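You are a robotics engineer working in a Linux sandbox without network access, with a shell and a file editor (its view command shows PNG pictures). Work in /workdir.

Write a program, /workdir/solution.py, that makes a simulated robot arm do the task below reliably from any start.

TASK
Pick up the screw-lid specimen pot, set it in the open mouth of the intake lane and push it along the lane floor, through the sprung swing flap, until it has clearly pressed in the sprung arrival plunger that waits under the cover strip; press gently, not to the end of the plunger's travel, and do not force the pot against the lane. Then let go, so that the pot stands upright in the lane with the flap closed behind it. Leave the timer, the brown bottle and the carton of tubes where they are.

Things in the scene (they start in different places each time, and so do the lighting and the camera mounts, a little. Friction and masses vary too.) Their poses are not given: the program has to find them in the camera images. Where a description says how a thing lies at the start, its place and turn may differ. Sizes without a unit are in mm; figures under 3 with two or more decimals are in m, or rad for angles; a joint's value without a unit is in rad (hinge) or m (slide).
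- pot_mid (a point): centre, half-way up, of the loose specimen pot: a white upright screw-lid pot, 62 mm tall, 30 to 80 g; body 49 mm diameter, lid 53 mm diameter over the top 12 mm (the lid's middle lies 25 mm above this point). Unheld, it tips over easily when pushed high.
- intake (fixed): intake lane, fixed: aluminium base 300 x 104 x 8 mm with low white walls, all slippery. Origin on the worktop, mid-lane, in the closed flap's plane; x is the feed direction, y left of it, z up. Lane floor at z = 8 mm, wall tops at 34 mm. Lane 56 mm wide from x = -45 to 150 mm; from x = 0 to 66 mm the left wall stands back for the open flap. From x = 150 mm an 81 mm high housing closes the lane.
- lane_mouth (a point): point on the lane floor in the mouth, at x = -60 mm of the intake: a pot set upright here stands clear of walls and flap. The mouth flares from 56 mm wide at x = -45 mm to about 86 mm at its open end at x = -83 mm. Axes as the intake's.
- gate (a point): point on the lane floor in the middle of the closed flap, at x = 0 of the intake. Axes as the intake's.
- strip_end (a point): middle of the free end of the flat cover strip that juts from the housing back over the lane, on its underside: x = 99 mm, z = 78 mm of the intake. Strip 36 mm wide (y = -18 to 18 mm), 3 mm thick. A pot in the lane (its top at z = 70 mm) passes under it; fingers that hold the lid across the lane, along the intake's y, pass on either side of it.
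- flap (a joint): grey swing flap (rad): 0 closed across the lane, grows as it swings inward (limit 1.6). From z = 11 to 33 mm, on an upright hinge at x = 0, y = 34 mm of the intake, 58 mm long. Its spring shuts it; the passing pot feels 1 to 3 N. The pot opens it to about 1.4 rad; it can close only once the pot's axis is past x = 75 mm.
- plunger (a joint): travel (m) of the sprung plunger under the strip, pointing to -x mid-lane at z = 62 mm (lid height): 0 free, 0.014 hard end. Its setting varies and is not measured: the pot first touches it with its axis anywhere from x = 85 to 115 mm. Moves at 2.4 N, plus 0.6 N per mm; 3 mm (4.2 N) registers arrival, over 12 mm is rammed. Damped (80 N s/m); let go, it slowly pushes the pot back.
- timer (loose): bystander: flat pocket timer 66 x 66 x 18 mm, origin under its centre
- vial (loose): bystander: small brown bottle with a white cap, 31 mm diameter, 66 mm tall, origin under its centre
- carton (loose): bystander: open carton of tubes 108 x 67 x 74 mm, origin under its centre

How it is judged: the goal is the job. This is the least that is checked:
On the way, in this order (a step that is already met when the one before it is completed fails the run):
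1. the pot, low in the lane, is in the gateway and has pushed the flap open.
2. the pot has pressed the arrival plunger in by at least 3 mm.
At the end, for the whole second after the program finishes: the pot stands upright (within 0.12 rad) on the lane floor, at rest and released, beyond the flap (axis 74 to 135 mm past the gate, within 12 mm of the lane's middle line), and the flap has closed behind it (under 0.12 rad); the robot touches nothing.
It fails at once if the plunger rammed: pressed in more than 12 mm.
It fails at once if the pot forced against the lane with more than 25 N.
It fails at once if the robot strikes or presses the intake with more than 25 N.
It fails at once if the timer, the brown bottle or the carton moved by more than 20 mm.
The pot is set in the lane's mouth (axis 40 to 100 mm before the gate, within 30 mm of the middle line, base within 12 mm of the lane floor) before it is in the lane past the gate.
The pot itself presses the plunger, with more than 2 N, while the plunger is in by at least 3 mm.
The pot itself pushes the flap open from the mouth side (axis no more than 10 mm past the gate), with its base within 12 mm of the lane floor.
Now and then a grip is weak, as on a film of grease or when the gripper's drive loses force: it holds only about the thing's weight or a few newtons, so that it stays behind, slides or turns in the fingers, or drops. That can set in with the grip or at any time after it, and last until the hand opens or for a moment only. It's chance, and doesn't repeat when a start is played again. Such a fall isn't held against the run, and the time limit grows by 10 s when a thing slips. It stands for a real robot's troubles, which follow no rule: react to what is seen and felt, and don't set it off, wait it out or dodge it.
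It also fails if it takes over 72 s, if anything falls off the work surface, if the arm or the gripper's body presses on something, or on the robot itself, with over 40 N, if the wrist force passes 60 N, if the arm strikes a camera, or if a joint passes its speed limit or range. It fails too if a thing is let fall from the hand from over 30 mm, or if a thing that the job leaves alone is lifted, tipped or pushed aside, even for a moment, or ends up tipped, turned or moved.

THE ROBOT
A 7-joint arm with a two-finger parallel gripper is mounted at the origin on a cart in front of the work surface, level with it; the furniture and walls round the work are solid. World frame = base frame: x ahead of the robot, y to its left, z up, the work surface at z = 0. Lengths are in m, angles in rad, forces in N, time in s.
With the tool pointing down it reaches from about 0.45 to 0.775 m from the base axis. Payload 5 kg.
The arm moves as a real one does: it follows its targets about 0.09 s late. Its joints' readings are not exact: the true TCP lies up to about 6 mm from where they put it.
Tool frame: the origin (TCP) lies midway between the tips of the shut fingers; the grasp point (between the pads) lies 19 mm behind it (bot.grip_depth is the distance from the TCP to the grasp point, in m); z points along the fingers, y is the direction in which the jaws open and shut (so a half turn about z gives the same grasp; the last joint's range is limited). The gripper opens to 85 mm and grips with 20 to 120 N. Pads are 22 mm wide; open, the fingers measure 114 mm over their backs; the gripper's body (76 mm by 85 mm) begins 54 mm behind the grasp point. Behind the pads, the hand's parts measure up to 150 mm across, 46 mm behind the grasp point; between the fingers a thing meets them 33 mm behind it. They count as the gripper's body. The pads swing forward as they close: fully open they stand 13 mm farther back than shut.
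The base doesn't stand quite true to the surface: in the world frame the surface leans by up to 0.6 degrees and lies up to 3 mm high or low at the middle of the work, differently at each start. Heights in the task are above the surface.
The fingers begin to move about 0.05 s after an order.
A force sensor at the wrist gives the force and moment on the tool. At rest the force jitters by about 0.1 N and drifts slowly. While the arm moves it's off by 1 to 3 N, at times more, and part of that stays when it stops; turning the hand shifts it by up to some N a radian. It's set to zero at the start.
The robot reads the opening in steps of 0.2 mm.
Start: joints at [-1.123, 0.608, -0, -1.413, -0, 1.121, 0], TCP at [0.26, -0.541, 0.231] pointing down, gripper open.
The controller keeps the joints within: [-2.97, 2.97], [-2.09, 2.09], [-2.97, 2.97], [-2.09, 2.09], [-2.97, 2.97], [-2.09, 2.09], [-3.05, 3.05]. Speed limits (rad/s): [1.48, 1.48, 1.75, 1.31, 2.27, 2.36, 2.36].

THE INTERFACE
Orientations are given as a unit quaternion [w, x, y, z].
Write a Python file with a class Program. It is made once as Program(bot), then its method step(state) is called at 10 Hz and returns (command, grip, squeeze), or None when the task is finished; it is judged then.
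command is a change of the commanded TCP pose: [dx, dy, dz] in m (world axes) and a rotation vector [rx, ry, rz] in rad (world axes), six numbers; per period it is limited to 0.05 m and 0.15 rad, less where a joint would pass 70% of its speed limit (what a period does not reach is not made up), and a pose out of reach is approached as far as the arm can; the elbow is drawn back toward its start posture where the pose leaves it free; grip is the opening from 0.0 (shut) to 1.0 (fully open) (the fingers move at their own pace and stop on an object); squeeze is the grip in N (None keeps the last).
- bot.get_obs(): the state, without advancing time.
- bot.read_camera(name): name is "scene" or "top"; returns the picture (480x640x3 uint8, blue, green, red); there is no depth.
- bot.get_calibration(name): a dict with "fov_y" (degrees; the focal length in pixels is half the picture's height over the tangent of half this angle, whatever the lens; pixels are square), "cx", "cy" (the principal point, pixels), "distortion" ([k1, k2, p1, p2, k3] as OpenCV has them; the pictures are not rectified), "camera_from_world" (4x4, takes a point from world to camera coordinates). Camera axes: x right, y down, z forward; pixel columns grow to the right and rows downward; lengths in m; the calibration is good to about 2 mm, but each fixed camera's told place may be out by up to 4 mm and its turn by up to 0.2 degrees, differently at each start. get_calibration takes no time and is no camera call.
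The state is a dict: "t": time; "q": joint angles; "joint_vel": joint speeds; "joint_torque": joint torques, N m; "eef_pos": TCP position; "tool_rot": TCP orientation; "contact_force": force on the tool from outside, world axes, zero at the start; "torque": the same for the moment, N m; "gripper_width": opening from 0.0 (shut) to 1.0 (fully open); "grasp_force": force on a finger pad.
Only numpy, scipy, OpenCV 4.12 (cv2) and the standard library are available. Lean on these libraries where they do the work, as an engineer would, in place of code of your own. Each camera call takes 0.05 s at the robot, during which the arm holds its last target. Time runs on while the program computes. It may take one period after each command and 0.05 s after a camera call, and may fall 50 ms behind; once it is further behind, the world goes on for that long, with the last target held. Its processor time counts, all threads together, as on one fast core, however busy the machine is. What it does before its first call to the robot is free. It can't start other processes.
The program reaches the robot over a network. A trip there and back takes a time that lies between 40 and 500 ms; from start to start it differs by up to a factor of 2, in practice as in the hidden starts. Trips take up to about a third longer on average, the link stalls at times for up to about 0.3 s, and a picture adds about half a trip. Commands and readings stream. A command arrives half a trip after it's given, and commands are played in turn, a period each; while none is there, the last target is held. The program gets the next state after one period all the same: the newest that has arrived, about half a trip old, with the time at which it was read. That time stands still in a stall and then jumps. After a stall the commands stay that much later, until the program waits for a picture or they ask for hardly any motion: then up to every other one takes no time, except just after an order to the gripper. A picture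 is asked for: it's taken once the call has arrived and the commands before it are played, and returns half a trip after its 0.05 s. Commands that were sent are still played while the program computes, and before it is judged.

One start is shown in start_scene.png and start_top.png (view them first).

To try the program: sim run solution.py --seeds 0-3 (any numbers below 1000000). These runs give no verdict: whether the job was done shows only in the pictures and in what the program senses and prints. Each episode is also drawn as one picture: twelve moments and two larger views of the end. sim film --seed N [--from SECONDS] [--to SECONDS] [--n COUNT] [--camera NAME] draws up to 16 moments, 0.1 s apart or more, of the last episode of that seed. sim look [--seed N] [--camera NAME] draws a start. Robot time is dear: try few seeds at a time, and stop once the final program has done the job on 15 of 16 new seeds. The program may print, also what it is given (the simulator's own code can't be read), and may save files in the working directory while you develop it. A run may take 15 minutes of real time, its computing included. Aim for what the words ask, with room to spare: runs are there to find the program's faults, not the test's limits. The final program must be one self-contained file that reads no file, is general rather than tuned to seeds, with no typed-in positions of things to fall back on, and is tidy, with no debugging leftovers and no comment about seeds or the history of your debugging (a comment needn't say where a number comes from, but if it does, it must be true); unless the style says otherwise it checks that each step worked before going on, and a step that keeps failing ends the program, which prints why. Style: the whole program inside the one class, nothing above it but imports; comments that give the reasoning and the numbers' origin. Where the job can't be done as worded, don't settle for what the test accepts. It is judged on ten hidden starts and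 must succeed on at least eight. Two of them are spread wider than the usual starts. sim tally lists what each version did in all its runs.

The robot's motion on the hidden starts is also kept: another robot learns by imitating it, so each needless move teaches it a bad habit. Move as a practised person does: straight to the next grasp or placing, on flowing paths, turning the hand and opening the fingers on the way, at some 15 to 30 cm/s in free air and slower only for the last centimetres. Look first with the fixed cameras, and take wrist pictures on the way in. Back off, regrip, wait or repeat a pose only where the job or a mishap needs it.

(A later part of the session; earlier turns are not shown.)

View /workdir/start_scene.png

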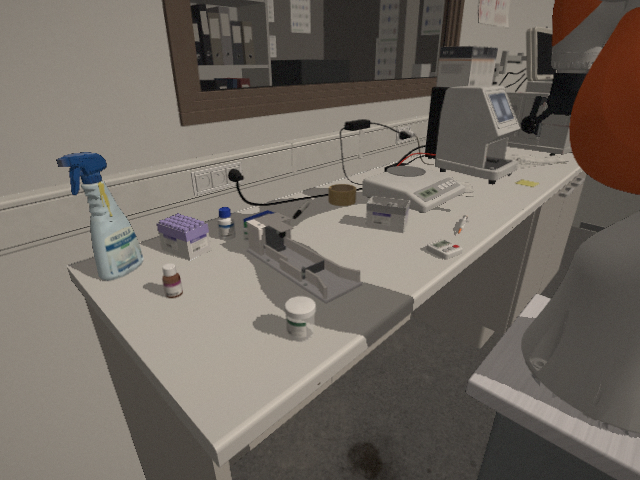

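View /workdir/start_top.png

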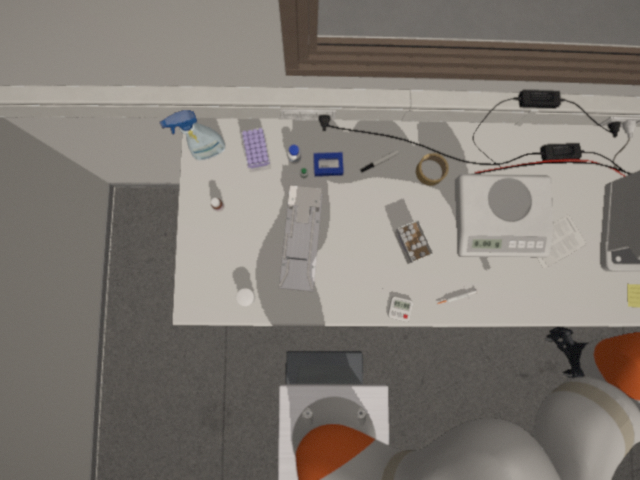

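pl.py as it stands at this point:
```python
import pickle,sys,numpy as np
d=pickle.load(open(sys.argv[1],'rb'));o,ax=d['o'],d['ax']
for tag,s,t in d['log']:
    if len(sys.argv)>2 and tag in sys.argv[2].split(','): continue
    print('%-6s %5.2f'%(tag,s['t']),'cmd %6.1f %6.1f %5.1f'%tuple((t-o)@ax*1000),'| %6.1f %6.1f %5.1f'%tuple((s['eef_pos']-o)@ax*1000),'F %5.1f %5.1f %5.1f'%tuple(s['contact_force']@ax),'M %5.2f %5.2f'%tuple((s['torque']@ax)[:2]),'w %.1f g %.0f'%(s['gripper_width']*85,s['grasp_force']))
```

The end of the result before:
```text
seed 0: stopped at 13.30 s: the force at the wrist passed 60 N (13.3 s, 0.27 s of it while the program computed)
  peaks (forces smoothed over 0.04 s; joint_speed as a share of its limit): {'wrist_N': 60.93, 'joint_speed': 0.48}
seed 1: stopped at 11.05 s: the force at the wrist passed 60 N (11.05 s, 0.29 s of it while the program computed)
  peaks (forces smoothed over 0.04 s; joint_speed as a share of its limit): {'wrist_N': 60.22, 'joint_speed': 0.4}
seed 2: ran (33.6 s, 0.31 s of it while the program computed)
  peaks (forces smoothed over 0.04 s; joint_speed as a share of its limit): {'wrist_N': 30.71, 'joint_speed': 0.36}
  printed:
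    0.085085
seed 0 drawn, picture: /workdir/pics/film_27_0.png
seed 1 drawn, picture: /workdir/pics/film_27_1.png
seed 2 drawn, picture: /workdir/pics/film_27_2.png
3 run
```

```bash
cd /workdir; python3 pl.py data/e0.085085.pkl
```

View /workdir/pics/film_27_0.png

```text
appr    0.00 cmd -102.0 -660.9 232.4 | -105.1 -666.0 232.8 F   0.0   0.0   0.0 M -0.00  0.01 w 85.1 g 0
appr    0.77 cmd  -95.9 -650.6 231.6 | -105.1 -666.0 232.8 F  -0.1  -0.2  -0.2 M  0.02  0.01 w 85.1 g 0
appr    0.87 cmd  -86.8 -635.1 230.4 | -104.1 -664.5 232.6 F  -0.3  -1.3   0.1 M -0.07  0.03 w 85.1 g 0
appr    0.97 cmd  -75.0 -614.3 228.9 | -100.8 -658.8 232.2 F  -0.9  -1.3   1.1 M -0.06  0.02 w 85.1 g 0
appr    1.07 cmd  -61.5 -589.8 227.0 |  -94.2 -647.8 231.4 F  -0.5  -1.7   0.6 M -0.04  0.02 w 85.1 g 0
appr    1.17 cmd  -48.4 -565.1 225.1 |  -84.7 -631.6 230.1 F  -0.7  -1.7   0.3 M -0.06  0.01 w 85.1 g 0
appr    1.27 cmd  -35.7 -540.2 223.1 |  -72.6 -610.4 228.5 F  -1.2  -1.6  -0.2 M -0.03 -0.01 w 85.1 g 0
appr    1.37 cmd  -23.5 -515.1 221.1 |  -59.3 -586.2 226.7 F  -0.1  -0.9  -1.3 M -0.01 -0.00 w 85.1 g 0
appr    1.47 cmd  -11.9 -489.7 219.1 |  -46.3 -561.5 224.8 F   0.6   0.1  -1.1 M  0.01 -0.02 w 85.1 g 0
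appr    1.57 cmd   -0.9 -464.1 217.1 |  -33.7 -536.6 222.8 F  -0.6   0.2  -0.0 M -0.02 -0.01 w 85.1 g 0
appr    1.66 cmd    9.4 -438.1 214.9 |  -22.6 -513.5 221.0 F  -0.3  -0.7  -0.5 M  0.02 -0.01 w 85.1 g 0
appr    1.77 cmd   18.9 -411.8 212.8 |  -10.1 -486.0 218.8 F   0.7  -0.7  -0.7 M -0.00 -0.02 w 85.1 g 0
appr    1.87 cmd   27.3 -385.2 210.5 |    0.8 -460.3 216.7 F   0.6  -0.7  -0.1 M  0.02 -0.02 w 85.1 g 0
appr    1.97 cmd   34.6 -358.3 208.2 |   11.0 -434.3 214.6 F   0.3   0.4   0.2 M -0.02  0.01 w 85.1 g 0
appr    2.07 cmd   40.5 -331.0 205.8 |   20.3 -408.0 212.4 F   1.0  -0.6  -0.8 M  0.01 -0.01 w 85.1 g 0
appr    2.17 cmd   44.6 -303.5 203.4 |   28.5 -381.3 210.2 F  -0.1  -0.1   0.1 M -0.00  0.00 w 85.1 g 0
appr    2.27 cmd   46.6 -275.7 200.8 |   35.6 -354.3 207.9 F   1.3  -0.3  -0.2 M  0.00 -0.01 w 85.1 g 0
appr    2.37 cmd   45.9 -247.8 198.1 |   41.1 -327.0 205.4 F  -0.2   0.3   0.1 M  0.01 -0.01 w 85.1 g 0
appr    2.47 cmd   42.0 -220.2 195.4 |   44.9 -299.3 203.0 F   0.4  -0.5  -0.5 M  0.00 -0.03 w 85.1 g 0
appr    2.57 cmd   36.7 -192.9 192.7 |   46.4 -271.5 200.4 F   0.6  -0.5   0.7 M  0.01 -0.04 w 85.1 g 0
appr    2.67 cmd   30.9 -165.6 190.1 |   45.2 -243.7 197.7 F  -0.4  -0.2  -0.7 M  0.02 -0.04 w 85.1 g 0
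appr    2.76 cmd   24.6 -138.5 187.5 |   41.8 -218.4 195.2 F   0.2   1.1  -1.4 M  0.00 -0.04 w 85.1 g 0
appr    2.87 cmd   17.8 -111.4 184.9 |   36.1 -188.7 192.3 F  -0.5   0.1   0.1 M  0.01 -0.02 w 85.1 g 0
appr    2.97 cmd   10.6  -84.5 182.4 |   30.2 -161.5 189.7 F   0.5  -0.6   0.7 M  0.00 -0.00 w 85.1 g 0
appr    3.07 cmd    3.0  -57.6 179.9 |   24.2 -135.9 187.2 F  -0.0  -0.7   0.0 M -0.04 -0.02 w 85.1 g 0
appr    3.17 cmd   -4.9  -30.9 177.5 |   17.6 -109.6 184.7 F   0.6   0.0  -0.0 M  0.00 -0.01 w 85.1 g 0
appr    3.27 cmd  -13.3   -4.3 175.1 |   10.4  -82.7 182.3 F  -0.1  -0.5  -0.3 M  0.01 -0.01 w 85.1 g 0
appr    3.37 cmd  -21.9   22.3 172.7 |    2.7  -55.8 179.8 F   0.2  -0.7   0.2 M  0.00  0.02 w 85.1 g 0
appr    3.46 cmd  -30.9   48.7 170.4 |   -4.6  -31.4 177.5 F   0.2   0.1   0.2 M  0.00 -0.01 w 85.1 g 0
appr    3.57 cmd  -40.2   75.0 168.1 |  -13.6   -2.5 175.0 F  -0.1   0.6   0.2 M -0.01 -0.00 w 85.1 g 0
appr    3.67 cmd  -49.8  101.2 165.9 |  -22.3   24.0 172.6 F   0.4  -1.3   0.6 M  0.02 -0.02 w 85.1 g 0
appr    3.77 cmd  -59.4  127.3 162.8 |  -31.3   50.4 170.3 F  -0.8   0.7  -0.1 M  0.00  0.01 w 85.1 g 0
appr    3.87 cmd  -69.0  153.2 158.1 |  -40.5   76.7 168.0 F   0.1  -0.3   0.9 M  0.03 -0.01 w 85.1 g 0
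appr    3.97 cmd  -78.4  178.7 151.4 |  -50.1  102.9 165.6 F   0.5   0.5  -0.0 M  0.03  0.01 w 85.1 g 0
appr    4.07 cmd  -87.6  203.4 142.0 |  -59.6  129.0 162.3 F   1.5  -0.1  -0.5 M  0.01 -0.01 w 85.1 g 0
appr    4.17 cmd  -95.6  225.1 130.1 |  -69.2  154.9 157.5 F  -2.1   0.2   0.7 M -0.00 -0.00 w 85.1 g 0
appr    4.27 cmd -102.1  242.6 116.2 |  -78.6  180.3 150.5 F   0.9   0.6   0.3 M  0.01  0.01 w 85.1 g 0
appr    4.37 cmd -107.0  255.6 100.9 |  -87.6  204.5 141.0 F  -1.1   0.4   0.5 M  0.03  0.00 w 85.1 g 0
appr    4.47 cmd -110.2  264.3  85.4 |  -95.6  225.8 129.1 F  -1.1   1.5   0.5 M  0.05  0.02 w 85.1 g 0
appr    4.57 cmd -112.2  269.3  71.1 | -102.1  243.0 115.1 F   0.2   1.5   0.0 M  0.04  0.01 w 85.1 g 0
appr    4.67 cmd -113.1  271.8  58.8 | -107.0  255.7  99.9 F   0.0   1.2   0.8 M  0.04  0.01 w 85.1 g 0
appr    4.77 cmd -113.6  272.9  49.1 | -110.2  264.2  84.7 F   0.3   1.2  -0.2 M  0.05  0.02 w 85.1 g 0
appr    4.87 cmd -113.7  273.1  42.3 | -112.2  269.2  70.6 F  -0.0   0.6  -0.4 M  0.03  0.03 w 85.1 g 0
appr    4.97 cmd -113.7  273.1  40.5 | -113.2  271.7  58.5 F  -0.5  -0.0  -0.6 M  0.02  0.01 w 85.1 g 0
appr    5.07 cmd -113.7  273.1  40.5 | -113.6  272.7  49.0 F  -0.3  -0.2  -0.9 M  0.01  0.01 w 85.1 g 0
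appr    5.17 cmd -113.7  273.1  40.5 | -113.8  273.0  42.8 F  -0.1  -0.3  -1.2 M -0.01 -0.00 w 85.1 g 0
appr    5.27 cmd -113.7  273.1  40.5 | -113.8  273.0  40.8 F   0.1  -0.2  -0.4 M  0.00 -0.01 w 85.1 g 0
appr    5.36 cmd -113.7  273.1  40.5 | -113.7  273.1  40.5 F  -0.1  -0.1   0.1 M  0.01 -0.00 w 85.1 g 0
close   5.47 cmd -113.7  273.1  40.5 | -113.7  273.1  40.5 F  -0.2   0.1   0.3 M -0.00  0.00 w 85.1 g 0
close   5.78 cmd -113.7  273.1  40.5 | -113.7  273.2  40.6 F  -0.2  -0.1   0.1 M -0.00  0.01 w 85.1 g 0
close   5.88 cmd -113.7  273.1  40.5 | -113.7  273.1  40.5 F  -0.3   0.1   0.4 M  0.02  0.00 w 79.6 g 0
close   5.97 cmd -113.7  273.1  40.5 | -113.7  273.1  40.5 F  -0.2  -0.2   0.3 M -0.02  0.01 w 67.1 g 0
close   6.08 cmd -113.7  273.1  40.5 | -113.7  273.1  40.6 F  -1.7  -0.8  25.1 M  0.06  0.11 w 51.4 g 26
close   6.17 cmd -113.7  273.1  40.5 | -113.6  273.3  40.9 F  -1.4  -1.4  10.9 M -0.37  0.24 w 50.8 g 50
close   6.28 cmd -113.7  273.1  40.5 | -113.6  273.3  40.8 F  -0.2   0.1   1.1 M  0.14  0.01 w 50.8 g 52
close   6.38 cmd -113.7  273.1  40.5 | -113.7  273.1  40.6 F  -0.1   0.1  -0.6 M -0.02 -0.00 w 51.8 g 12
close   6.47 cmd -113.7  273.1  40.5 | -113.7  273.1  40.5 F  -0.1  -0.0  -0.5 M  0.02  0.02 w 51.8 g 10
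close   6.58 cmd -113.7  273.1  40.5 | -113.7  273.1  40.5 F   0.1  -0.2  -0.8 M  0.00  0.00 w 51.8 g 10
close   6.67 cmd -113.7  273.1  40.5 | -113.7  273.1  40.5 F  -0.0   0.1  -0.6 M -0.00  0.01 w 51.8 g 10
close   6.78 cmd -113.7  273.1  40.5 | -113.7  273.1  40.5 F  -0.2   0.0  -0.6 M  0.01  0.01 w 51.8 g 10
carry   6.88 cmd -113.7  273.1  46.5 | -113.7  273.1  40.5 F  -0.0  -0.2  -0.4 M -0.00  0.00 w 51.8 g 10
carry   7.18 cmd -113.5  272.5  58.5 | -113.7  273.1  40.5 F  -0.3  -0.0  -0.3 M  0.02  0.01 w 51.8 g 10
carry   7.28 cmd -112.9  269.8  76.3 | -113.8  273.0  42.4 F  -0.3  -0.4  -1.0 M  0.03  0.01 w 51.8 g 10
carry   7.38 cmd -110.8  258.7  94.3 | -113.7  272.8  48.2 F  -0.3   0.3  -1.8 M  0.02  0.01 w 51.8 g 10
carry   7.48 cmd -106.9  237.2  95.4 | -113.5  271.7  61.7 F  -0.0   0.2  -2.0 M  0.04  0.00 w 51.8 g 10
carry   7.58 cmd -103.0  215.5  95.3 | -112.6  267.3  79.0 F   0.4   1.4   0.1 M  0.10  0.01 w 51.8 g 10
carry   7.68 cmd  -99.1  193.9  95.2 | -109.8  254.8  92.8 F   0.1   1.2   2.7 M  0.12  0.00 w 51.8 g 10
carry   7.78 cmd  -95.1  172.3  95.1 | -106.1  234.1  95.2 F  -1.1  -0.1  -0.9 M  0.01 -0.00 w 51.8 g 10
carry   7.88 cmd  -91.2  150.6  95.0 | -102.2  212.4  95.3 F  -0.4  -1.1  -0.3 M -0.01  0.02 w 51.8 g 10
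carry   7.98 cmd  -87.3  129.0  94.9 |  -98.3  190.7  95.2 F  -0.4   0.2   0.0 M -0.00 -0.00 w 51.8 g 10
carry   8.08 cmd  -83.3  107.3  94.8 |  -94.3  169.1  95.1 F  -0.4   0.5   0.0 M  0.02  0.01 w 51.8 g 10
carry   8.18 cmd  -79.4   85.7  94.7 |  -90.4  147.4  95.0 F   0.3  -0.6   0.1 M  0.01  0.01 w 51.8 g 10
carry   8.28 cmd  -75.4   64.0  94.6 |  -86.5  125.7  94.9 F  -0.4  -0.0  -0.6 M -0.01  0.01 w 51.8 g 10
carry   8.38 cmd  -71.6   42.8  94.5 |  -82.5  104.1  94.8 F   0.3   0.2  -0.4 M -0.02  0.01 w 51.8 g 10
carry   8.47 cmd  -68.2   24.2  94.4 |  -78.9   84.3  94.7 F   1.2  -0.5   0.1 M -0.00 -0.01 w 51.8 g 10
carry   8.58 cmd  -65.5    9.2  90.6 |  -74.7   60.9  94.6 F   0.5  -0.3  -1.7 M  0.00 -0.00 w 51.8 g 10
carry   8.68 cmd  -64.3    2.5  79.1 |  -71.0   40.3  94.5 F   0.5  -0.1  -0.7 M -0.02 -0.00 w 51.8 g 10
carry   8.78 cmd  -64.0    0.5  68.7 |  -67.7   22.4  93.4 F   0.4  -0.8  -0.3 M -0.03 -0.01 w 51.8 g 10
carry   8.88 cmd  -64.0    0.0  60.9 |  -65.2    9.1  88.1 F   0.3  -1.4   0.4 M -0.08 -0.01 w 51.8 g 10
carry   8.98 cmd  -64.0   -0.0  57.3 |  -64.2    2.7  77.7 F   0.1  -1.1  -0.3 M -0.06 -0.00 w 51.8 g 10
carry   9.07 cmd  -64.0   -0.0  57.3 |  -64.0    0.7  68.5 F  -0.4  -0.5  -0.9 M -0.02  0.00 w 51.8 g 10
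carry   9.18 cmd  -64.0   -0.0  57.3 |  -64.1    0.1  60.8 F   0.3  -0.1  -1.8 M  0.00  0.00 w 51.8 g 10
carry   9.28 cmd  -64.0   -0.0  57.3 |  -64.1   -0.1  57.7 F   0.4  -0.3  -1.4 M  0.01  0.01 w 51.8 g 10
carry   9.38 cmd  -64.0   -0.0  57.3 |  -64.0   -0.0  57.3 F  -0.2  -0.2  -0.4 M -0.00  0.01 w 51.8 g 10
carry   9.48 cmd  -64.0   -0.0  57.3 |  -64.0   -0.0  57.3 F  -0.3   0.1  -0.4 M  0.00  0.01 w 51.8 g 10
down    9.58 cmd  -64.0   -0.0  56.6 |  -64.0   -0.0  57.3 F   0.2   0.0  -0.5 M  0.00 -0.00 w 51.8 g 10
down    9.99 cmd  -64.0   -0.0  55.9 |  -64.0   -0.0  57.3 F  -0.0   0.0  -0.5 M  0.01  0.01 w 51.8 g 10
down   10.09 cmd  -64.0   -0.0  55.2 |  -64.0   -0.0  57.1 F   0.3  -0.2  -0.4 M  0.01 -0.02 w 51.8 g 10
down   10.19 cmd  -64.0   -0.0  54.5 |  -64.0   -0.0  56.4 F   0.0  -0.3  -0.7 M -0.01 -0.01 w 51.8 g 10
down   10.29 cmd  -64.0   -0.0  53.8 |  -64.0   -0.0  55.8 F   0.1  -0.2  -1.0 M  0.01  0.02 w 51.8 g 10
down   10.39 cmd  -64.0   -0.0  53.1 |  -64.0   -0.0  55.1 F  -0.0   0.1  -0.4 M -0.00 -0.02 w 51.8 g 10
down   10.49 cmd  -64.0   -0.0  52.4 |  -64.0   -0.0  54.4 F  -0.2  -0.4  -0.9 M  0.00  0.00 w 51.8 g 10
down   10.59 cmd  -64.0   -0.0  51.7 |  -64.0   -0.0  53.7 F   0.1  -0.2  -0.4 M  0.01 -0.01 w 51.8 g 10
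down   10.69 cmd  -64.0   -0.0  51.0 |  -64.0   -0.0  53.0 F   0.5   0.3  -0.2 M -0.01  0.00 w 51.8 g 10
down   10.79 cmd  -64.0   -0.0  50.3 |  -64.0   -0.0  52.3 F   0.1  -0.1  -0.6 M  0.01  0.01 w 51.8 g 10
down   10.89 cmd  -64.0   -0.0  49.6 |  -64.0   -0.0  51.6 F   0.3  -0.3  -0.3 M  0.00  0.01 w 51.8 g 10
down   10.99 cmd  -64.0   -0.0  48.9 |  -64.0   -0.0  50.9 F   0.7  -0.3  -0.6 M -0.00  0.00 w 51.8 g 10
down   11.09 cmd  -64.0   -0.0  48.2 |  -64.0   -0.0  50.2 F   0.1  -0.1  -0.5 M  0.01  0.00 w 51.8 g 10
down   11.19 cmd  -64.0   -0.0  47.5 |  -64.0   -0.0  49.5 F   0.2  -0.2  -0.3 M  0.00  0.00 w 51.8 g 10
down   11.29 cmd  -64.0   -0.0  46.8 |  -64.0   -0.0  48.8 F  -0.0   0.1  -0.0 M  0.00  0.00 w 51.8 g 10
down   11.39 cmd  -64.0   -0.0  46.1 |  -64.0   -0.0  48.1 F  -0.2  -0.4  -0.4 M -0.00  0.01 w 51.8 g 10
down   11.48 cmd  -64.0   -0.0  45.4 |  -64.0   -0.0  47.5 F   0.1  -0.1  -0.3 M -0.01 -0.00 w 51.8 g 10
down   11.59 cmd  -64.0   -0.0  44.7 |  -64.0   -0.0  46.7 F   0.1   0.1  -0.8 M  0.01  0.00 w 51.8 g 10
down   11.69 cmd  -64.0   -0.0  44.0 |  -64.0   -0.0  46.0 F   0.1  -0.4  -0.5 M -0.00  0.01 w 51.8 g 10
down   11.79 cmd  -64.0   -0.0  43.3 |  -64.0   -0.0  45.3 F   0.3   0.2  -0.1 M -0.01  0.01 w 51.8 g 10
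down   11.89 cmd  -64.0   -0.0  42.6 |  -63.9   -0.0  44.7 F   0.2  -0.5   1.0 M -0.06  0.01 w 51.8 g 9
down   11.99 cmd  -64.0   -0.0  41.9 |  -63.9   -0.0  44.0 F   0.1  -0.4   1.5 M -0.05 -0.01 w 51.8 g 10
down   12.09 cmd  -64.0   -0.0  41.2 |  -63.9   -0.0  43.3 F   0.3  -0.4   1.1 M -0.04  0.00 w 51.8 g 10
down   12.19 cmd  -64.0   -0.0  40.5 |  -63.9   -0.0  42.6 F   0.1  -0.2   1.1 M -0.05 -0.01 w 51.8 g 10
down   12.29 cmd  -64.0   -0.0  39.8 |  -63.9   -0.0  41.9 F   0.3  -0.3   0.7 M -0.05 -0.01 w 51.8 g 10
down   12.39 cmd  -64.0   -0.0  39.1 |  -63.9   -0.0  41.2 F   0.2  -0.4   1.2 M -0.07 -0.01 w 51.8 g 10
down   12.49 cmd  -64.0   -0.0  38.4 |  -63.9   -0.0  40.5 F   0.4  -0.7   0.9 M -0.04  0.03 w 51.8 g 10
down   12.59 cmd  -64.0   -0.0  37.7 |  -63.9   -0.0  39.8 F   0.0  -0.7   0.8 M -0.06 -0.01 w 52.0 g 10
down   12.69 cmd  -64.0   -0.0  37.0 |  -63.9   -0.0  39.1 F   0.1  -0.7   1.3 M -0.06 -0.00 w 52.0 g 10
down   12.79 cmd  -64.0   -0.0  36.3 |  -63.9   -0.0  38.4 F  -0.1  -0.4   1.0 M -0.07  0.01 w 52.0 g 10
down   12.89 cmd  -64.0   -0.0  36.3 |  -63.9   -0.0  37.7 F  -0.3  -0.0   1.3 M -0.05 -0.01 w 52.0 g 10
down   12.99 cmd  -64.0   -0.0  36.3 |  -63.9   -0.0  37.0 F   0.2  -0.5   1.3 M -0.05  0.01 w 52.0 g 10
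down   13.09 cmd  -64.0   -0.0  36.3 |  -63.9   -0.0  36.4 F   0.0  -0.1   0.9 M -0.04 -0.01 w 52.0 g 10
down   13.19 cmd  -64.0   -0.0  36.3 |  -63.9   -0.0  36.3 F   0.0  -0.5   0.7 M -0.05  0.01 w 52.0 g 10
down   13.29 cmd  -64.0   -0.0  36.3 |  -63.9   -0.0  36.3 F   0.0  -0.3   1.2 M -0.04  0.02 w 52.0 g 10
down   13.39 cmd  -64.0   -0.0  36.3 |  -63.9   -0.0  36.3 F   0.0  -0.2   1.1 M -0.03  0.02 w 52.0 g 10
up     13.49 cmd  -64.0   -0.0  37.8 |  -63.9   -0.0  36.3 F   0.1  -0.4   0.9 M -0.02 -0.00 w 52.0 g 10
up     13.81 cmd  -64.0   -0.0  37.8 |  -63.9   -0.0  36.3 F  -0.3  -0.3   1.3 M -0.02  0.02 w 52.0 g 10
up     13.90 cmd  -64.0   -0.0  37.8 |  -64.0   -0.0  36.6 F   0.3   0.2  -0.8 M  0.01 -0.01 w 52.0 g 10
up     14.01 cmd  -64.0   -0.0  37.8 |  -63.9   -0.0  37.6 F  -0.2  -0.2  -0.6 M  0.01 -0.00 w 52.0 g 10
up     14.11 cmd  -64.0   -0.0  37.8 |  -64.0   -0.0  37.8 F   0.2   0.3  -0.8 M -0.01  0.01 w 52.0 g 10
in     14.21 cmd  -62.8   -0.0  37.8 |  -64.0   -0.0  37.8 F  -0.1  -0.1  -0.9 M -0.01  0.01 w 52.0 g 10
in     14.31 cmd  -61.6   -0.0  37.8 |  -64.0   -0.0  37.8 F   0.2   0.1  -0.8 M -0.01 -0.00 w 52.0 g 10
in     14.41 cmd  -60.4   -0.0  37.8 |  -63.6   -0.1  37.8 F   0.1  -0.0  -0.5 M  0.00  0.01 w 52.0 g 10
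in     14.51 cmd  -59.2   -0.0  37.8 |  -62.6   -0.0  37.8 F   0.0  -0.0  -0.9 M  0.00  0.00 w 52.0 g 10
in     14.61 cmd  -58.0   -0.0  37.8 |  -61.4   -0.0  37.8 F   0.1   0.4  -0.4 M  0.01 -0.00 w 52.0 g 10
in     14.70 cmd  -56.8   -0.0  37.8 |  -60.3   -0.0  37.8 F   0.2   0.0  -0.5 M -0.00 -0.00 w 52.0 g 10
in     14.80 cmd  -55.6   -0.0  37.8 |  -59.2   -0.0  37.8 F  -0.4  -0.0  -0.9 M  0.02 -0.01 w 52.0 g 10
in     14.91 cmd  -54.4   -0.0  37.8 |  -57.9   -0.0  37.8 F  -0.3   0.0  -0.6 M  0.00  0.01 w 52.0 g 10
in     15.01 cmd  -53.2   -0.0  37.8 |  -56.7   -0.0  37.8 F  -0.2   0.2  -0.4 M -0.01  0.01 w 52.0 g 10
in     15.11 cmd  -52.0   -0.0  37.8 |  -55.5   -0.0  37.8 F  -0.8   0.3  -0.6 M  0.01  0.01 w 52.0 g 10
in     15.21 cmd  -50.8   -0.0  37.8 |  -54.3   -0.0  37.8 F  -0.1   0.4  -0.6 M -0.00  0.01 w 52.0 g 10
in     15.31 cmd  -49.6   -0.0  37.8 |  -53.1   -0.0  37.8 F   0.0   0.3  -0.5 M  0.02 -0.01 w 52.0 g 10
in     15.41 cmd  -48.4   -0.0  37.8 |  -51.9   -0.0  37.8 F   0.3   0.1  -0.2 M  0.01  0.01 w 52.0 g 10
in     15.51 cmd  -47.2   -0.0  37.8 |  -50.7   -0.0  37.8 F  -0.5   0.5  -0.0 M  0.00  0.01 w 52.0 g 10
in     15.61 cmd  -46.0   -0.0  37.8 |  -49.5   -0.0  37.8 F  -0.4   0.0  -0.1 M -0.03  0.02 w 52.0 g 10
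in     15.71 cmd  -44.8   -0.0  37.8 |  -48.3   -0.0  37.8 F   0.0  -0.3  -0.5 M -0.06 -0.00 w 52.0 g 10
in     15.81 cmd  -43.6   -0.0  37.8 |  -47.1   -0.0  37.8 F  -0.4  -0.2  -0.3 M -0.10  0.07 w 52.0 g 10
in     15.90 cmd  -42.4   -0.0  37.8 |  -46.0   -0.1  37.8 F  -0.6  -0.0   0.6 M -0.17  0.11 w 52.0 g 10
< truncated lines 145-158 >
...4  -2.7  -0.1 M -0.57 -0.02 w 52.0 g 11
side1  17.69 cmd  -37.6    3.0  37.8 |  -37.6    1.6  37.8 F   0.4  -8.1   1.3 M -1.69 -0.08 w 51.0 g 52
side1  17.78 cmd  -37.6    3.0  37.8 |  -37.6    1.8  37.8 F   0.4 -12.5   3.1 M -2.61 -0.11 w 51.0 g 52
side1  17.89 cmd  -37.6    3.0  37.8 |  -37.6    1.9  37.7 F   0.5 -15.2   3.8 M -3.26 -0.15 w 51.0 g 52
side1  17.99 cmd  -37.6    3.0  37.8 |  -37.6    1.9  37.7 F   0.3 -15.5   4.3 M -3.25 -0.11 w 51.0 g 52
side1  18.09 cmd  -37.6    3.0  37.8 |  -37.6    1.9  37.7 F   0.8 -15.5   4.1 M -3.28 -0.10 w 51.0 g 52
side1  18.19 cmd  -37.6    3.0  37.8 |  -37.6    1.9  37.7 F   0.8 -15.5   4.1 M -3.26 -0.11 w 51.0 g 52
side1  18.29 cmd  -37.6   -0.0  37.8 |  -37.6    1.9  37.7 F   0.5 -15.5   4.3 M -3.27 -0.13 w 51.0 g 52
side1  18.39 cmd  -37.6   -0.0  37.8 |  -37.6    1.9  37.7 F   0.4 -15.1   4.0 M -3.26 -0.12 w 51.0 g 52
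side1  18.49 cmd  -37.6   -0.0  37.8 |  -37.6    1.5  37.8 F   0.2  -3.2  -0.6 M -0.72 -0.07 w 51.0 g 52
side1  18.59 cmd  -37.6   -0.0  37.8 |  -37.6    0.2  37.8 F  -0.1  -0.2  -0.8 M -0.00 -0.00 w 51.0 g 52
side1  18.69 cmd  -37.6   -0.0  37.8 |  -37.6   -0.0  37.8 F  -0.0  -0.1  -0.6 M  0.01  0.01 w 51.0 g 52
side-1 18.79 cmd  -37.6   -0.5  37.8 |  -37.6    0.0  37.8 F  -0.1   0.2  -0.5 M  0.02 -0.01 w 51.0 g 52
side-1 18.89 cmd  -37.6   -1.0  37.8 |  -37.6    0.0  37.8 F  -0.1   0.2  -0.5 M  0.02  0.00 w 51.0 g 52
side-1 18.97 cmd  -37.6   -1.5  37.8 |  -37.6   -0.1  37.8 F   0.0   0.6  -0.8 M  0.02 -0.00 w 51.0 g 52
side-1 18.97 cmd  -37.6   -2.0  37.8 |  -37.6   -0.1  37.8 F   0.0   0.6  -0.8 M  0.02 -0.00 w 51.0 g 52
side-1 19.19 cmd  -37.6   -2.5  37.8 |  -37.6   -1.0  37.8 F  -0.1   0.2  -0.8 M  0.00  0.01 w 51.0 g 52
side-1 19.28 cmd  -37.6   -3.0  37.8 |  -37.6   -1.1  37.8 F  -0.4   0.5  -0.7 M  0.00  0.01 w 51.0 g 52
side-1 19.38 cmd  -37.6   -3.5  37.8 |  -37.6   -1.5  37.8 F   0.3   0.2  -1.0 M -0.01 -0.01 w 51.0 g 52
side-1 19.49 cmd  -37.6   -4.0  37.8 |  -37.6   -2.1  37.8 F  -0.1   0.3  -1.1 M  0.02  0.00 w 51.0 g 52
side-1 19.59 cmd  -37.6   -4.5  37.8 |  -37.6   -2.6  37.8 F  -0.5  -0.1  -0.8 M  0.01 -0.01 w 51.0 g 52
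side-1 19.69 cmd  -37.6   -5.0  37.8 |  -37.6   -3.1  37.8 F  -0.2  -0.1  -0.8 M  0.00  0.00 w 51.0 g 52
side-1 19.79 cmd  -37.6   -5.5  37.8 |  -37.6   -3.6  37.8 F  -0.0   0.4  -0.5 M -0.01 -0.00 w 51.0 g 52
side-1 19.89 cmd  -37.6   -6.0  37.8 |  -37.6   -4.1  37.8 F  -0.3   0.1  -1.0 M  0.00  0.01 w 51.0 g 52
side-1 19.99 cmd  -37.6   -6.5  37.8 |  -37.6   -4.6  37.8 F   0.0   1.1  -0.9 M  0.21  0.01 w 51.0 g 52
side-1 20.09 cmd  -37.6   -6.5  37.8 |  -37.5   -4.8  37.8 F  -0.5   4.9  -0.6 M  1.15  0.05 w 51.0 g 52
side-1 20.19 cmd  -37.6   -6.5  37.8 |  -37.5   -5.1  37.9 F  -0.5   8.7  -0.8 M  2.02  0.12 w 50.8 g 52
side-1 20.29 cmd  -37.6   -6.5  37.8 |  -37.4   -5.3  37.9 F  -0.7  12.1  -0.6 M  2.91  0.12 w 50.8 g 52
side-1 20.39 cmd  -37.6   -6.5  37.8 |  -37.3   -5.4  38.0 F  -0.9  14.7  -0.9 M  3.47  0.17 w 50.8 g 52
side-1 20.49 cmd  -37.6   -6.5  37.8 |  -37.4   -5.4  38.0 F  -0.8  14.8  -1.2 M  3.47  0.14 w 50.8 g 52
side-1 20.59 cmd  -37.6   -6.5  37.8 |  -37.4   -5.4  38.0 F  -0.7  14.7  -0.7 M  3.57  0.13 w 50.8 g 52
side-1 20.69 cmd  -37.6   -0.0  37.8 |  -37.4   -5.4  38.0 F  -0.8  15.3  -1.0 M  3.61  0.14 w 50.8 g 52
side-1 20.79 cmd  -37.6   -0.0  37.8 |  -37.4   -5.4  38.0 F  -0.8  15.4  -0.9 M  3.59  0.15 w 50.8 g 52
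side-1 20.89 cmd  -37.6   -0.0  37.8 |  -37.5   -4.3  37.9 F  -0.1  -1.8  -0.9 M -0.08 -0.01 w 50.8 g 53
side-1 20.99 cmd  -37.6   -0.0  37.8 |  -37.6   -0.6  37.8 F  -0.1   1.0  -0.9 M  0.06  0.01 w 50.8 g 53
side-1 21.08 cmd  -37.6   -0.0  37.8 |  -37.6   -0.0  37.8 F   0.1   0.7  -0.8 M  0.00  0.01 w 50.8 g 53
side-1 21.19 cmd  -37.6   -1.8  37.8 |  -37.6   -0.0  37.8 F   0.1   0.4  -0.8 M  0.00 -0.01 w 50.8 g 53
side-1 21.29 cmd  -37.6   -1.8  37.8 |  -37.6   -0.0  37.8 F   0.1   0.4  -0.8 M  0.00 -0.00 w 50.8 g 53
side-1 21.39 cmd  -37.6   -1.8  37.8 |  -37.5   -0.5  37.8 F  -0.0   0.6  -0.8 M  0.02 -0.00 w 50.8 g 53
side-1 21.48 cmd  -37.6   -1.8  37.8 |  -37.6   -1.6  37.8 F  -0.1  -0.2  -0.4 M -0.01  0.00 w 50.8 g 53
push   21.59 cmd  -33.6   -1.8  37.8 |  -37.6   -1.8  37.8 F   0.0  -0.1  -0.4 M -0.00  0.02 w 50.8 g 53
push   21.69 cmd  -29.6   -1.8  37.8 |  -37.6   -1.8  37.8 F   0.1   0.2  -0.6 M -0.00  0.02 w 50.8 g 53
push   21.79 cmd  -25.6   -1.8  37.8 |  -36.6   -1.8  37.8 F  -0.7  -0.0  -0.6 M  0.02  0.05 w 50.8 g 53
push   21.89 cmd  -21.6   -1.8  37.8 |  -33.0   -1.7  37.8 F   0.7  -0.4  -0.1 M -0.00  0.00 w 50.8 g 53
push   21.99 cmd  -17.6   -1.8  37.8 |  -29.0   -1.8  37.8 F   0.4  -0.2  -0.7 M  0.02  0.01 w 50.8 g 53
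push   22.09 cmd  -13.6   -1.8  37.8 |  -25.0   -1.8  37.8 F   0.5  -0.2  -0.4 M  0.01  0.00 w 50.8 g 53
push   22.19 cmd   -9.6   -1.8  37.8 |  -21.0   -1.8  37.8 F  -1.7   0.1  -0.0 M -0.05  0.26 w 50.8 g 53
push   22.28 cmd   -5.6   -1.8  37.8 |  -17.4   -1.8  37.8 F  -1.7   0.0   0.8 M  0.03  0.33 w 50.8 g 53
push   22.39 cmd   -1.6   -1.8  37.8 |  -13.1   -1.8  37.8 F  -1.5  -0.5   1.1 M -0.01  0.42 w 50.8 g 53
push   22.49 cmd    2.4   -1.8  37.8 |   -9.2   -1.8  37.8 F  -2.9  -0.6   1.4 M -0.06  0.53 w 50.8 g 53
push   22.59 cmd    2.4   -1.8  37.8 |   -5.5   -1.8  37.9 F -12.1  -2.1  22.8 M  0.40  2.45 w 50.8 g 65
push   22.69 cmd    2.4   -1.8  37.8 |   -1.6   -1.6  38.1 F -13.8  -2.1  27.0 M  0.39  2.91 w 50.8 g 67
push   22.79 cmd    2.4   -1.8  37.8 |    1.4   -1.7  38.2 F -13.1  -2.2  26.8 M  0.42  2.91 w 50.8 g 67
press  22.89 cmd    3.4   -1.8  37.8 |    1.8   -1.7  38.1 F -14.2  -2.3  27.3 M  0.39  3.04 w 50.8 g 67
press  22.99 cmd    4.4   -1.8  37.8 |    1.8   -1.7  38.1 F -14.3  -1.9  26.8 M  0.39  3.05 w 50.8 g 67
press  23.08 cmd    5.4   -1.8  37.8 |    2.0   -1.7  38.1 F -13.8  -1.7  26.6 M  0.37  3.06 w 50.8 g 67
press  23.19 cmd    6.4   -1.8  37.8 |    3.0   -1.7  38.2 F -13.6  -2.3  26.8 M  0.36  3.02 w 50.8 g 67
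press  23.29 cmd    7.4   -1.8  37.8 |    3.9   -1.7  38.1 F -13.9  -2.2  27.1 M  0.33  3.07 w 50.8 g 67
press  23.39 cmd    8.4   -1.8  37.8 |    4.9   -1.7  38.1 F -14.1  -2.0  26.6 M  0.31  3.13 w 50.8 g 67
press  23.48 cmd    9.4   -1.8  37.8 |    5.9   -1.7  38.1 F -13.7  -2.7  26.7 M  0.29  2.94 w 50.8 g 67
press  23.59 cmd   10.4   -1.8  37.8 |    6.9   -1.7  38.1 F -14.0  -2.4  27.2 M  0.27  3.10 w 50.8 g 67
press  23.69 cmd   11.4   -1.8  37.8 |    7.9   -1.7  38.1 F -14.1  -2.8  26.7 M  0.26  3.04 w 50.8 g 67
press  23.79 cmd   12.4   -1.8  37.8 |    8.9   -1.7  38.1 F -13.2  -2.5  27.6 M  0.31  3.00 w 50.8 g 67
press  23.89 cmd   13.4   -1.8  37.8 |    9.9   -1.7  38.1 F -13.3  -2.8  25.9 M  0.19  3.02 w 50.8 g 66
press  23.99 cmd   14.4   -1.8  37.8 |   11.0   -1.7  38.1 F -12.1  -2.4  22.3 M  0.13  2.74 w 50.8 g 65
press  24.09 cmd   15.4   -1.8  37.8 |   12.0   -1.8  38.0 F  -9.9  -2.2  18.3 M  0.01  2.28 w 50.8 g 62
press  24.19 cmd   16.4   -1.8  37.8 |   13.1   -1.8  38.0 F  -6.5  -2.5  11.5 M -0.18  1.60 w 50.8 g 59
press  24.24 cmd   17.4   -1.8  37.8 |   13.7   -1.9  37.9 F  -3.1  -2.7   2.2 M -0.63  0.37 w 50.8 g 54
press  24.39 cmd   18.4   -1.8  37.8 |   15.4   -2.0  37.8 F  -2.7  -3.1   3.0 M -0.56  0.58 w 50.8 g 53
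press  24.49 cmd   19.4   -1.8  37.8 |   16.4   -2.0  37.8 F  -2.5  -2.9   3.2 M -0.58  0.61 w 50.8 g 53
press  24.59 cmd   20.4   -1.8  37.8 |   17.4   -2.0  37.8 F  -2.4  -2.9   3.3 M -0.57  0.57 w 50.8 g 53
press  24.69 cmd   21.4   -1.8  37.8 |   18.4   -2.0  37.8 F  -2.5  -3.2   3.1 M -0.56  0.54 w 50.8 g 53
press  24.79 cmd   22.4   -1.8  37.8 |   19.4   -2.0  37.8 F  -2.6  -3.0   3.0 M -0.58  0.53 w 50.8 g 53
press  24.89 cmd   23.4   -1.8  37.8 |   20.4   -2.0  37.8 F  -2.0  -3.1   2.9 M -0.57  0.51 w 50.8 g 53
press  24.98 cmd   24.4   -1.8  37.8 |   21.3   -2.0  37.8 F  -2.3  -2.9   3.0 M -0.58  0.50 w 50.8 g 53
press  25.06 cmd   25.4   -1.8  37.8 |   22.1   -2.0  37.8 F  -2.4  -2.8   2.6 M -0.54  0.48 w 50.8 g 53
press  25.19 cmd   26.4   -1.8  37.8 |   23.4   -2.0  37.8 F  -2.2  -2.5   2.3 M -0.54  0.48 w 50.8 g 53
press  25.29 cmd   27.4   -1.8  37.8 |   24.2   -2.0  37.8 F  -2.4  -2.5   2.1 M -0.55  0.46 w 50.8 g 53
press  25.39 cmd   28.4   -1.8  37.8 |   25.0   -2.0  37.8 F  -2.3  -2.5   2.4 M -0.55  0.43 w 50.8 g 53
press  25.49 cmd   29.4   -1.8  37.8 |   26.0   -2.0  37.8 F  -2.6  -3.0   2.8 M -0.54  0.43 w 50.8 g 53
press  25.59 cmd   30.4   -1.8  37.8 |   27.0   -2.0  37.8 F  -2.4  -2.8   2.7 M -0.51  0.46 w 50.8 g 53
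press  25.69 cmd   31.4   -1.8  37.8 |   28.0   -2.0  37.8 F  -2.0  -2.8   2.9 M -0.53  0.41 w 50.8 g 53
press  25.79 cmd   32.4   -1.8  37.8 |   29.0   -2.0  37.8 F  -2.2  -2.6   2.5 M -0.51  0.41 w 50.8 g 53
press  25.89 cmd   33.4   -1.8  37.8 |   30.0   -1.9  37.8 F  -1.7  -2.3   2.5 M -0.50  0.40 w 50.8 g 53
press  25.98 cmd   34.4   -1.8  37.8 |   31.0   -1.9  37.8 F  -1.7  -2.4   2.4 M -0.48  0.39 w 50.8 g 53
press  26.09 cmd   35.4   -1.8  37.8 |   32.0   -1.9  37.8 F  -1.7  -2.8   2.7 M -0.49  0.39 w 50.8 g 53
press  26.19 cmd   36.4   -1.8  37.8 |   33.0   -1.9  37.8 F  -1.7  -2.7   2.4 M -0.49  0.36 w 50.8 g 53
press  26.29 cmd   37.4   -1.8  37.8 |   34.1   -1.9  37.8 F  -2.0  -2.5   2.0 M -0.46  0.36 w 50.8 g 53
press  26.38 cmd   38.4   -1.8  37.8 |   35.0   -1.9  37.8 F  -2.0  -2.7   1.9 M -0.45  0.34 w 50.8 g 53
press  26.48 cmd   39.4   -1.8  37.8 |   36.0   -1.9  37.8 F  -1.6  -2.3   2.1 M -0.45  0.32 w 50.8 g 53
press  26.59 cmd   40.4   -1.8  37.8 |   37.1   -1.9  37.8 F  -1.7  -2.6   2.2 M -0.42  0.33 w 50.8 g 53
press  26.69 cmd   41.4   -1.8  37.8 |   38.1   -1.9  37.8 F  -1.6  -2.5   2.2 M -0.45  0.31 w 50.8 g 53
press  26.79 cmd   42.4   -1.8  37.8 |   39.1   -1.9  37.8 F  -1.8  -2.6   2.6 M -0.44  0.32 w 50.8 g 53
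press  26.89 cmd   43.4   -1.8  37.8 |   40.1   -1.9  37.8 F  -1.5  -2.4   2.6 M -0.42  0.32 w 50.8 g 53
press  26.99 cmd   44.4   -1.8  37.8 |   41.1   -1.9  37.8 F  -2.1  -2.0   2.0 M -0.42  0.29 w 50.8 g 53
press  27.09 cmd   45.4   -1.8  37.8 |   42.1   -1.9  37.8 F  -1.6  -2.4   2.1 M -0.42  0.31 w 50.8 g 53
press  27.19 cmd   46.4   -1.8  37.8 |   43.1   -1.9  37.8 F  -1.3  -2.1   1.9 M -0.38  0.30 w 50.8 g 53
press  27.29 cmd   47.4   -1.8  37.8 |   44.1   -1.9  37.8 F  -1.6  -2.0   2.2 M -0.38  0.29 w 50.8 g 53
press  27.38 cmd   48.4   -1.8  37.8 |   45.0   -1.9  37.8 F  -1.9  -1.8   1.8 M -0.38  0.29 w 50.8 g 53
press  27.49 cmd   49.4   -1.8  37.8 |   46.1   -1.9  37.8 F  -1.1  -2.0   2.0 M -0.37  0.30 w 50.8 g 53
press  27.59 cmd   50.4   -1.8  37.8 |   47.1   -1.9  37.8 F  -1.6  -2.2   2.2 M -0.38  0.28 w 50.8 g 53
press  27.68 cmd   51.4   -1.8  37.8 |   48.0   -1.9  37.8 F  -1.1  -1.6   2.2 M -0.38  0.27 w 50.8 g 53
press  27.79 cmd   52.4   -1.8  37.8 |   49.1   -1.9  37.8 F  -1.1  -1.7   2.4 M -0.36  0.26 w 50.8 g 53
press  27.89 cmd   53.4   -1.8  37.8 |   50.1   -1.9  37.8 F  -1.3  -2.0   2.6 M -0.36  0.26 w 50.8 g 53
press  27.99 cmd   54.4   -1.8  37.8 |   51.1   -1.9  37.8 F  -1.3  -1.4   2.0 M -0.33  0.27 w 50.8 g 53
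press  28.09 cmd   55.4   -1.8  37.8 |   52.1   -1.9  37.8 F  -1.4  -1.4   1.8 M -0.35  0.26 w 50.8 g 53
press  28.19 cmd   56.4   -1.8  37.8 |   53.1   -1.9  37.8 F  -1.1  -1.7   2.3 M -0.36  0.25 w 50.8 g 53
press  28.29 cmd   57.4   -1.8  37.8 |   54.1   -1.9  37.8 F  -1.5  -2.0   2.3 M -0.34  0.25 w 50.8 g 53
press  28.36 cmd   57.4   -1.8  37.8 |   54.8   -1.9  37.8 F  -1.4  -1.7   2.4 M -0.33  0.24 w 50.8 g 53
press  28.49 cmd   57.4   -1.8  37.8 |   56.1   -1.9  37.8 F  -1.4  -1.4   2.0 M -0.34  0.25 w 50.8 g 53
press  28.59 cmd   57.4   -1.8  37.8 |   57.1   -1.9  37.8 F  -0.7  -1.8   1.8 M -0.33  0.20 w 50.8 g 53
press  28.69 cmd   57.4   -1.8  37.8 |   57.4   -1.9  37.8 F  -0.9  -1.7   2.3 M -0.34  0.24 w 50.8 g 53
press  28.79 cmd   57.4   -1.8  37.8 |   57.4   -1.9  37.8 F  -1.0  -1.7   2.6 M -0.33  0.26 w 50.8 g 53
press  28.89 cmd   57.4   -1.8  37.8 |   57.4   -1.9  37.8 F  -0.8  -1.7   2.2 M -0.30  0.26 w 50.8 g 53
back   28.99 cmd   55.8   -1.8  37.8 |   57.4   -1.9  37.8 F  -0.8  -1.5   2.2 M -0.29  0.21 w 50.8 g 53
back   29.34 cmd   54.2   -1.8  37.8 |   57.4   -1.8  37.8 F  -0.7  -1.5   2.1 M -0.24  0.23 w 50.8 g 53
back   29.44 cmd   52.6   -1.8  37.8 |   57.0   -1.9  37.8 F   0.9  -1.9   1.4 M -0.35 -0.13 w 50.8 g 53
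back   29.54 cmd   51.0   -1.8  37.8 |   55.5   -1.9  37.8 F   0.5  -1.3   0.8 M -0.33 -0.12 w 50.8 g 53
back   29.64 cmd   49.4   -1.8  37.8 |   53.9   -1.9  37.8 F   0.6  -2.0   0.7 M -0.34 -0.12 w 50.8 g 53
back   29.74 cmd   49.4   -1.8  37.8 |   52.4   -1.9  37.8 F   0.3  -1.7   0.8 M -0.36 -0.11 w 50.8 g 53
back   29.84 cmd   49.4   -1.8  37.8 |   50.9   -1.9  37.8 F   0.1  -2.0   0.3 M -0.37 -0.10 w 50.8 g 53
back   29.94 cmd   49.4   -1.8  37.8 |   49.7   -1.9  37.8 F  -0.1  -2.1   0.5 M -0.38 -0.08 w 50.8 g 53
back   30.04 cmd   49.4   -1.8  37.8 |   49.5   -1.9  37.8 F   0.1  -2.0   0.5 M -0.39 -0.10 w 50.8 g 53
back   30.14 cmd   49.4   -1.8  37.8 |   49.5   -1.9  37.8 F   0.3  -1.9   0.5 M -0.37 -0.13 w 50.8 g 53
rel    30.24 cmd   49.4   -1.8  37.8 |   49.5   -1.9  37.8 F   0.6  -2.1   0.7 M -0.36 -0.10 w 50.8 g 53
rel    30.34 cmd   49.4   -1.8  37.8 |   49.5   -1.9  37.8 F   0.3  -2.0   0.9 M -0.39 -0.11 w 50.8 g 53
rel    30.44 cmd   49.4   -1.8  37.8 |   49.5   -1.9  37.8 F  -0.1  -1.8  -0.0 M -0.32  0.03 w 55.5 g 1
rel    30.54 cmd   49.4   -1.8  37.8 |   49.4   -1.8  37.8 F  -0.0  -0.2  -0.4 M -0.02 -0.02 w 69.8 g 0
rel    30.63 cmd   49.4   -1.8  37.8 |   49.5   -1.8  37.8 F  -0.5  -0.3  -0.2 M -0.00  0.01 w 76.5 g 0
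rel    30.63 cmd   49.4   -1.8  37.8 |   49.5   -1.8  37.8 F  -0.5  -0.3  -0.2 M -0.00  0.01 w 76.5 g 0
rel    30.63 cmd   49.5   -1.8  43.8 |   49.5   -1.8  37.8 F  -0.5  -0.3  -0.2 M -0.00  0.01 w 76.5 g 0
rel    30.94 cmd   49.5   -1.8  55.8 |   49.4   -1.8  37.8 F   0.0  -0.2  -0.0 M  0.01 -0.01 w 76.5 g 0
rel    31.04 cmd   49.6   -1.8  73.5 |   49.4   -1.8  37.8 F  -0.3  -0.3  -0.2 M  0.01  0.01 w 76.5 g 0
rel    31.14 cmd   49.7   -1.8  88.6 |   49.3   -1.8  39.7 F  -0.1  -0.0  -1.3 M  0.01 -0.01 w 76.5 g 0
rel    31.24 cmd   49.7   -1.8 100.8 |   49.3   -1.8  47.1 F   0.3  -0.8  -0.8 M  0.01  0.00 w 76.5 g 0
rel    31.33 cmd   49.8   -1.8 110.2 |   49.4   -1.8  59.0 F   1.0  -1.0  -0.8 M -0.00 -0.02 w 76.5 g 0
rel    31.44 cmd   49.8   -1.8 116.7 |   49.7   -1.7  76.8 F   1.4  -0.2   0.3 M  0.00  0.00 w 76.5 g 0
rel    31.54 cmd   49.8   -1.8 117.8 |   49.8   -1.7  91.2 F  -0.7  -0.8   0.0 M  0.01 -0.01 w 76.5 g 0
rel    31.64 cmd   49.8   -1.8 117.8 |   49.8   -1.7 102.8 F   0.3  -0.3   0.8 M -0.01 -0.00 w 76.5 g 0
rel    31.74 cmd   49.8   -1.8 117.8 |   49.9   -1.8 111.5 F   0.8  -0.2   0.4 M -0.01  0.01 w 76.5 g 0
rel    31.84 cmd   49.8   -1.8 117.8 |   49.9   -1.7 116.6 F  -0.0   0.1   0.3 M  0.00  0.00 w 76.5 g 0
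rel    31.94 cmd   49.8   -1.8 117.8 |   49.9   -1.8 117.7 F  -0.3   0.1   0.1 M  0.01  0.00 w 76.5 g 0
rel    32.04 cmd   49.8   -1.8 117.8 |   49.8   -1.8 117.8 F  -0.3   0.0  -0.1 M  0.01  0.01 w 76.5 g 0
```

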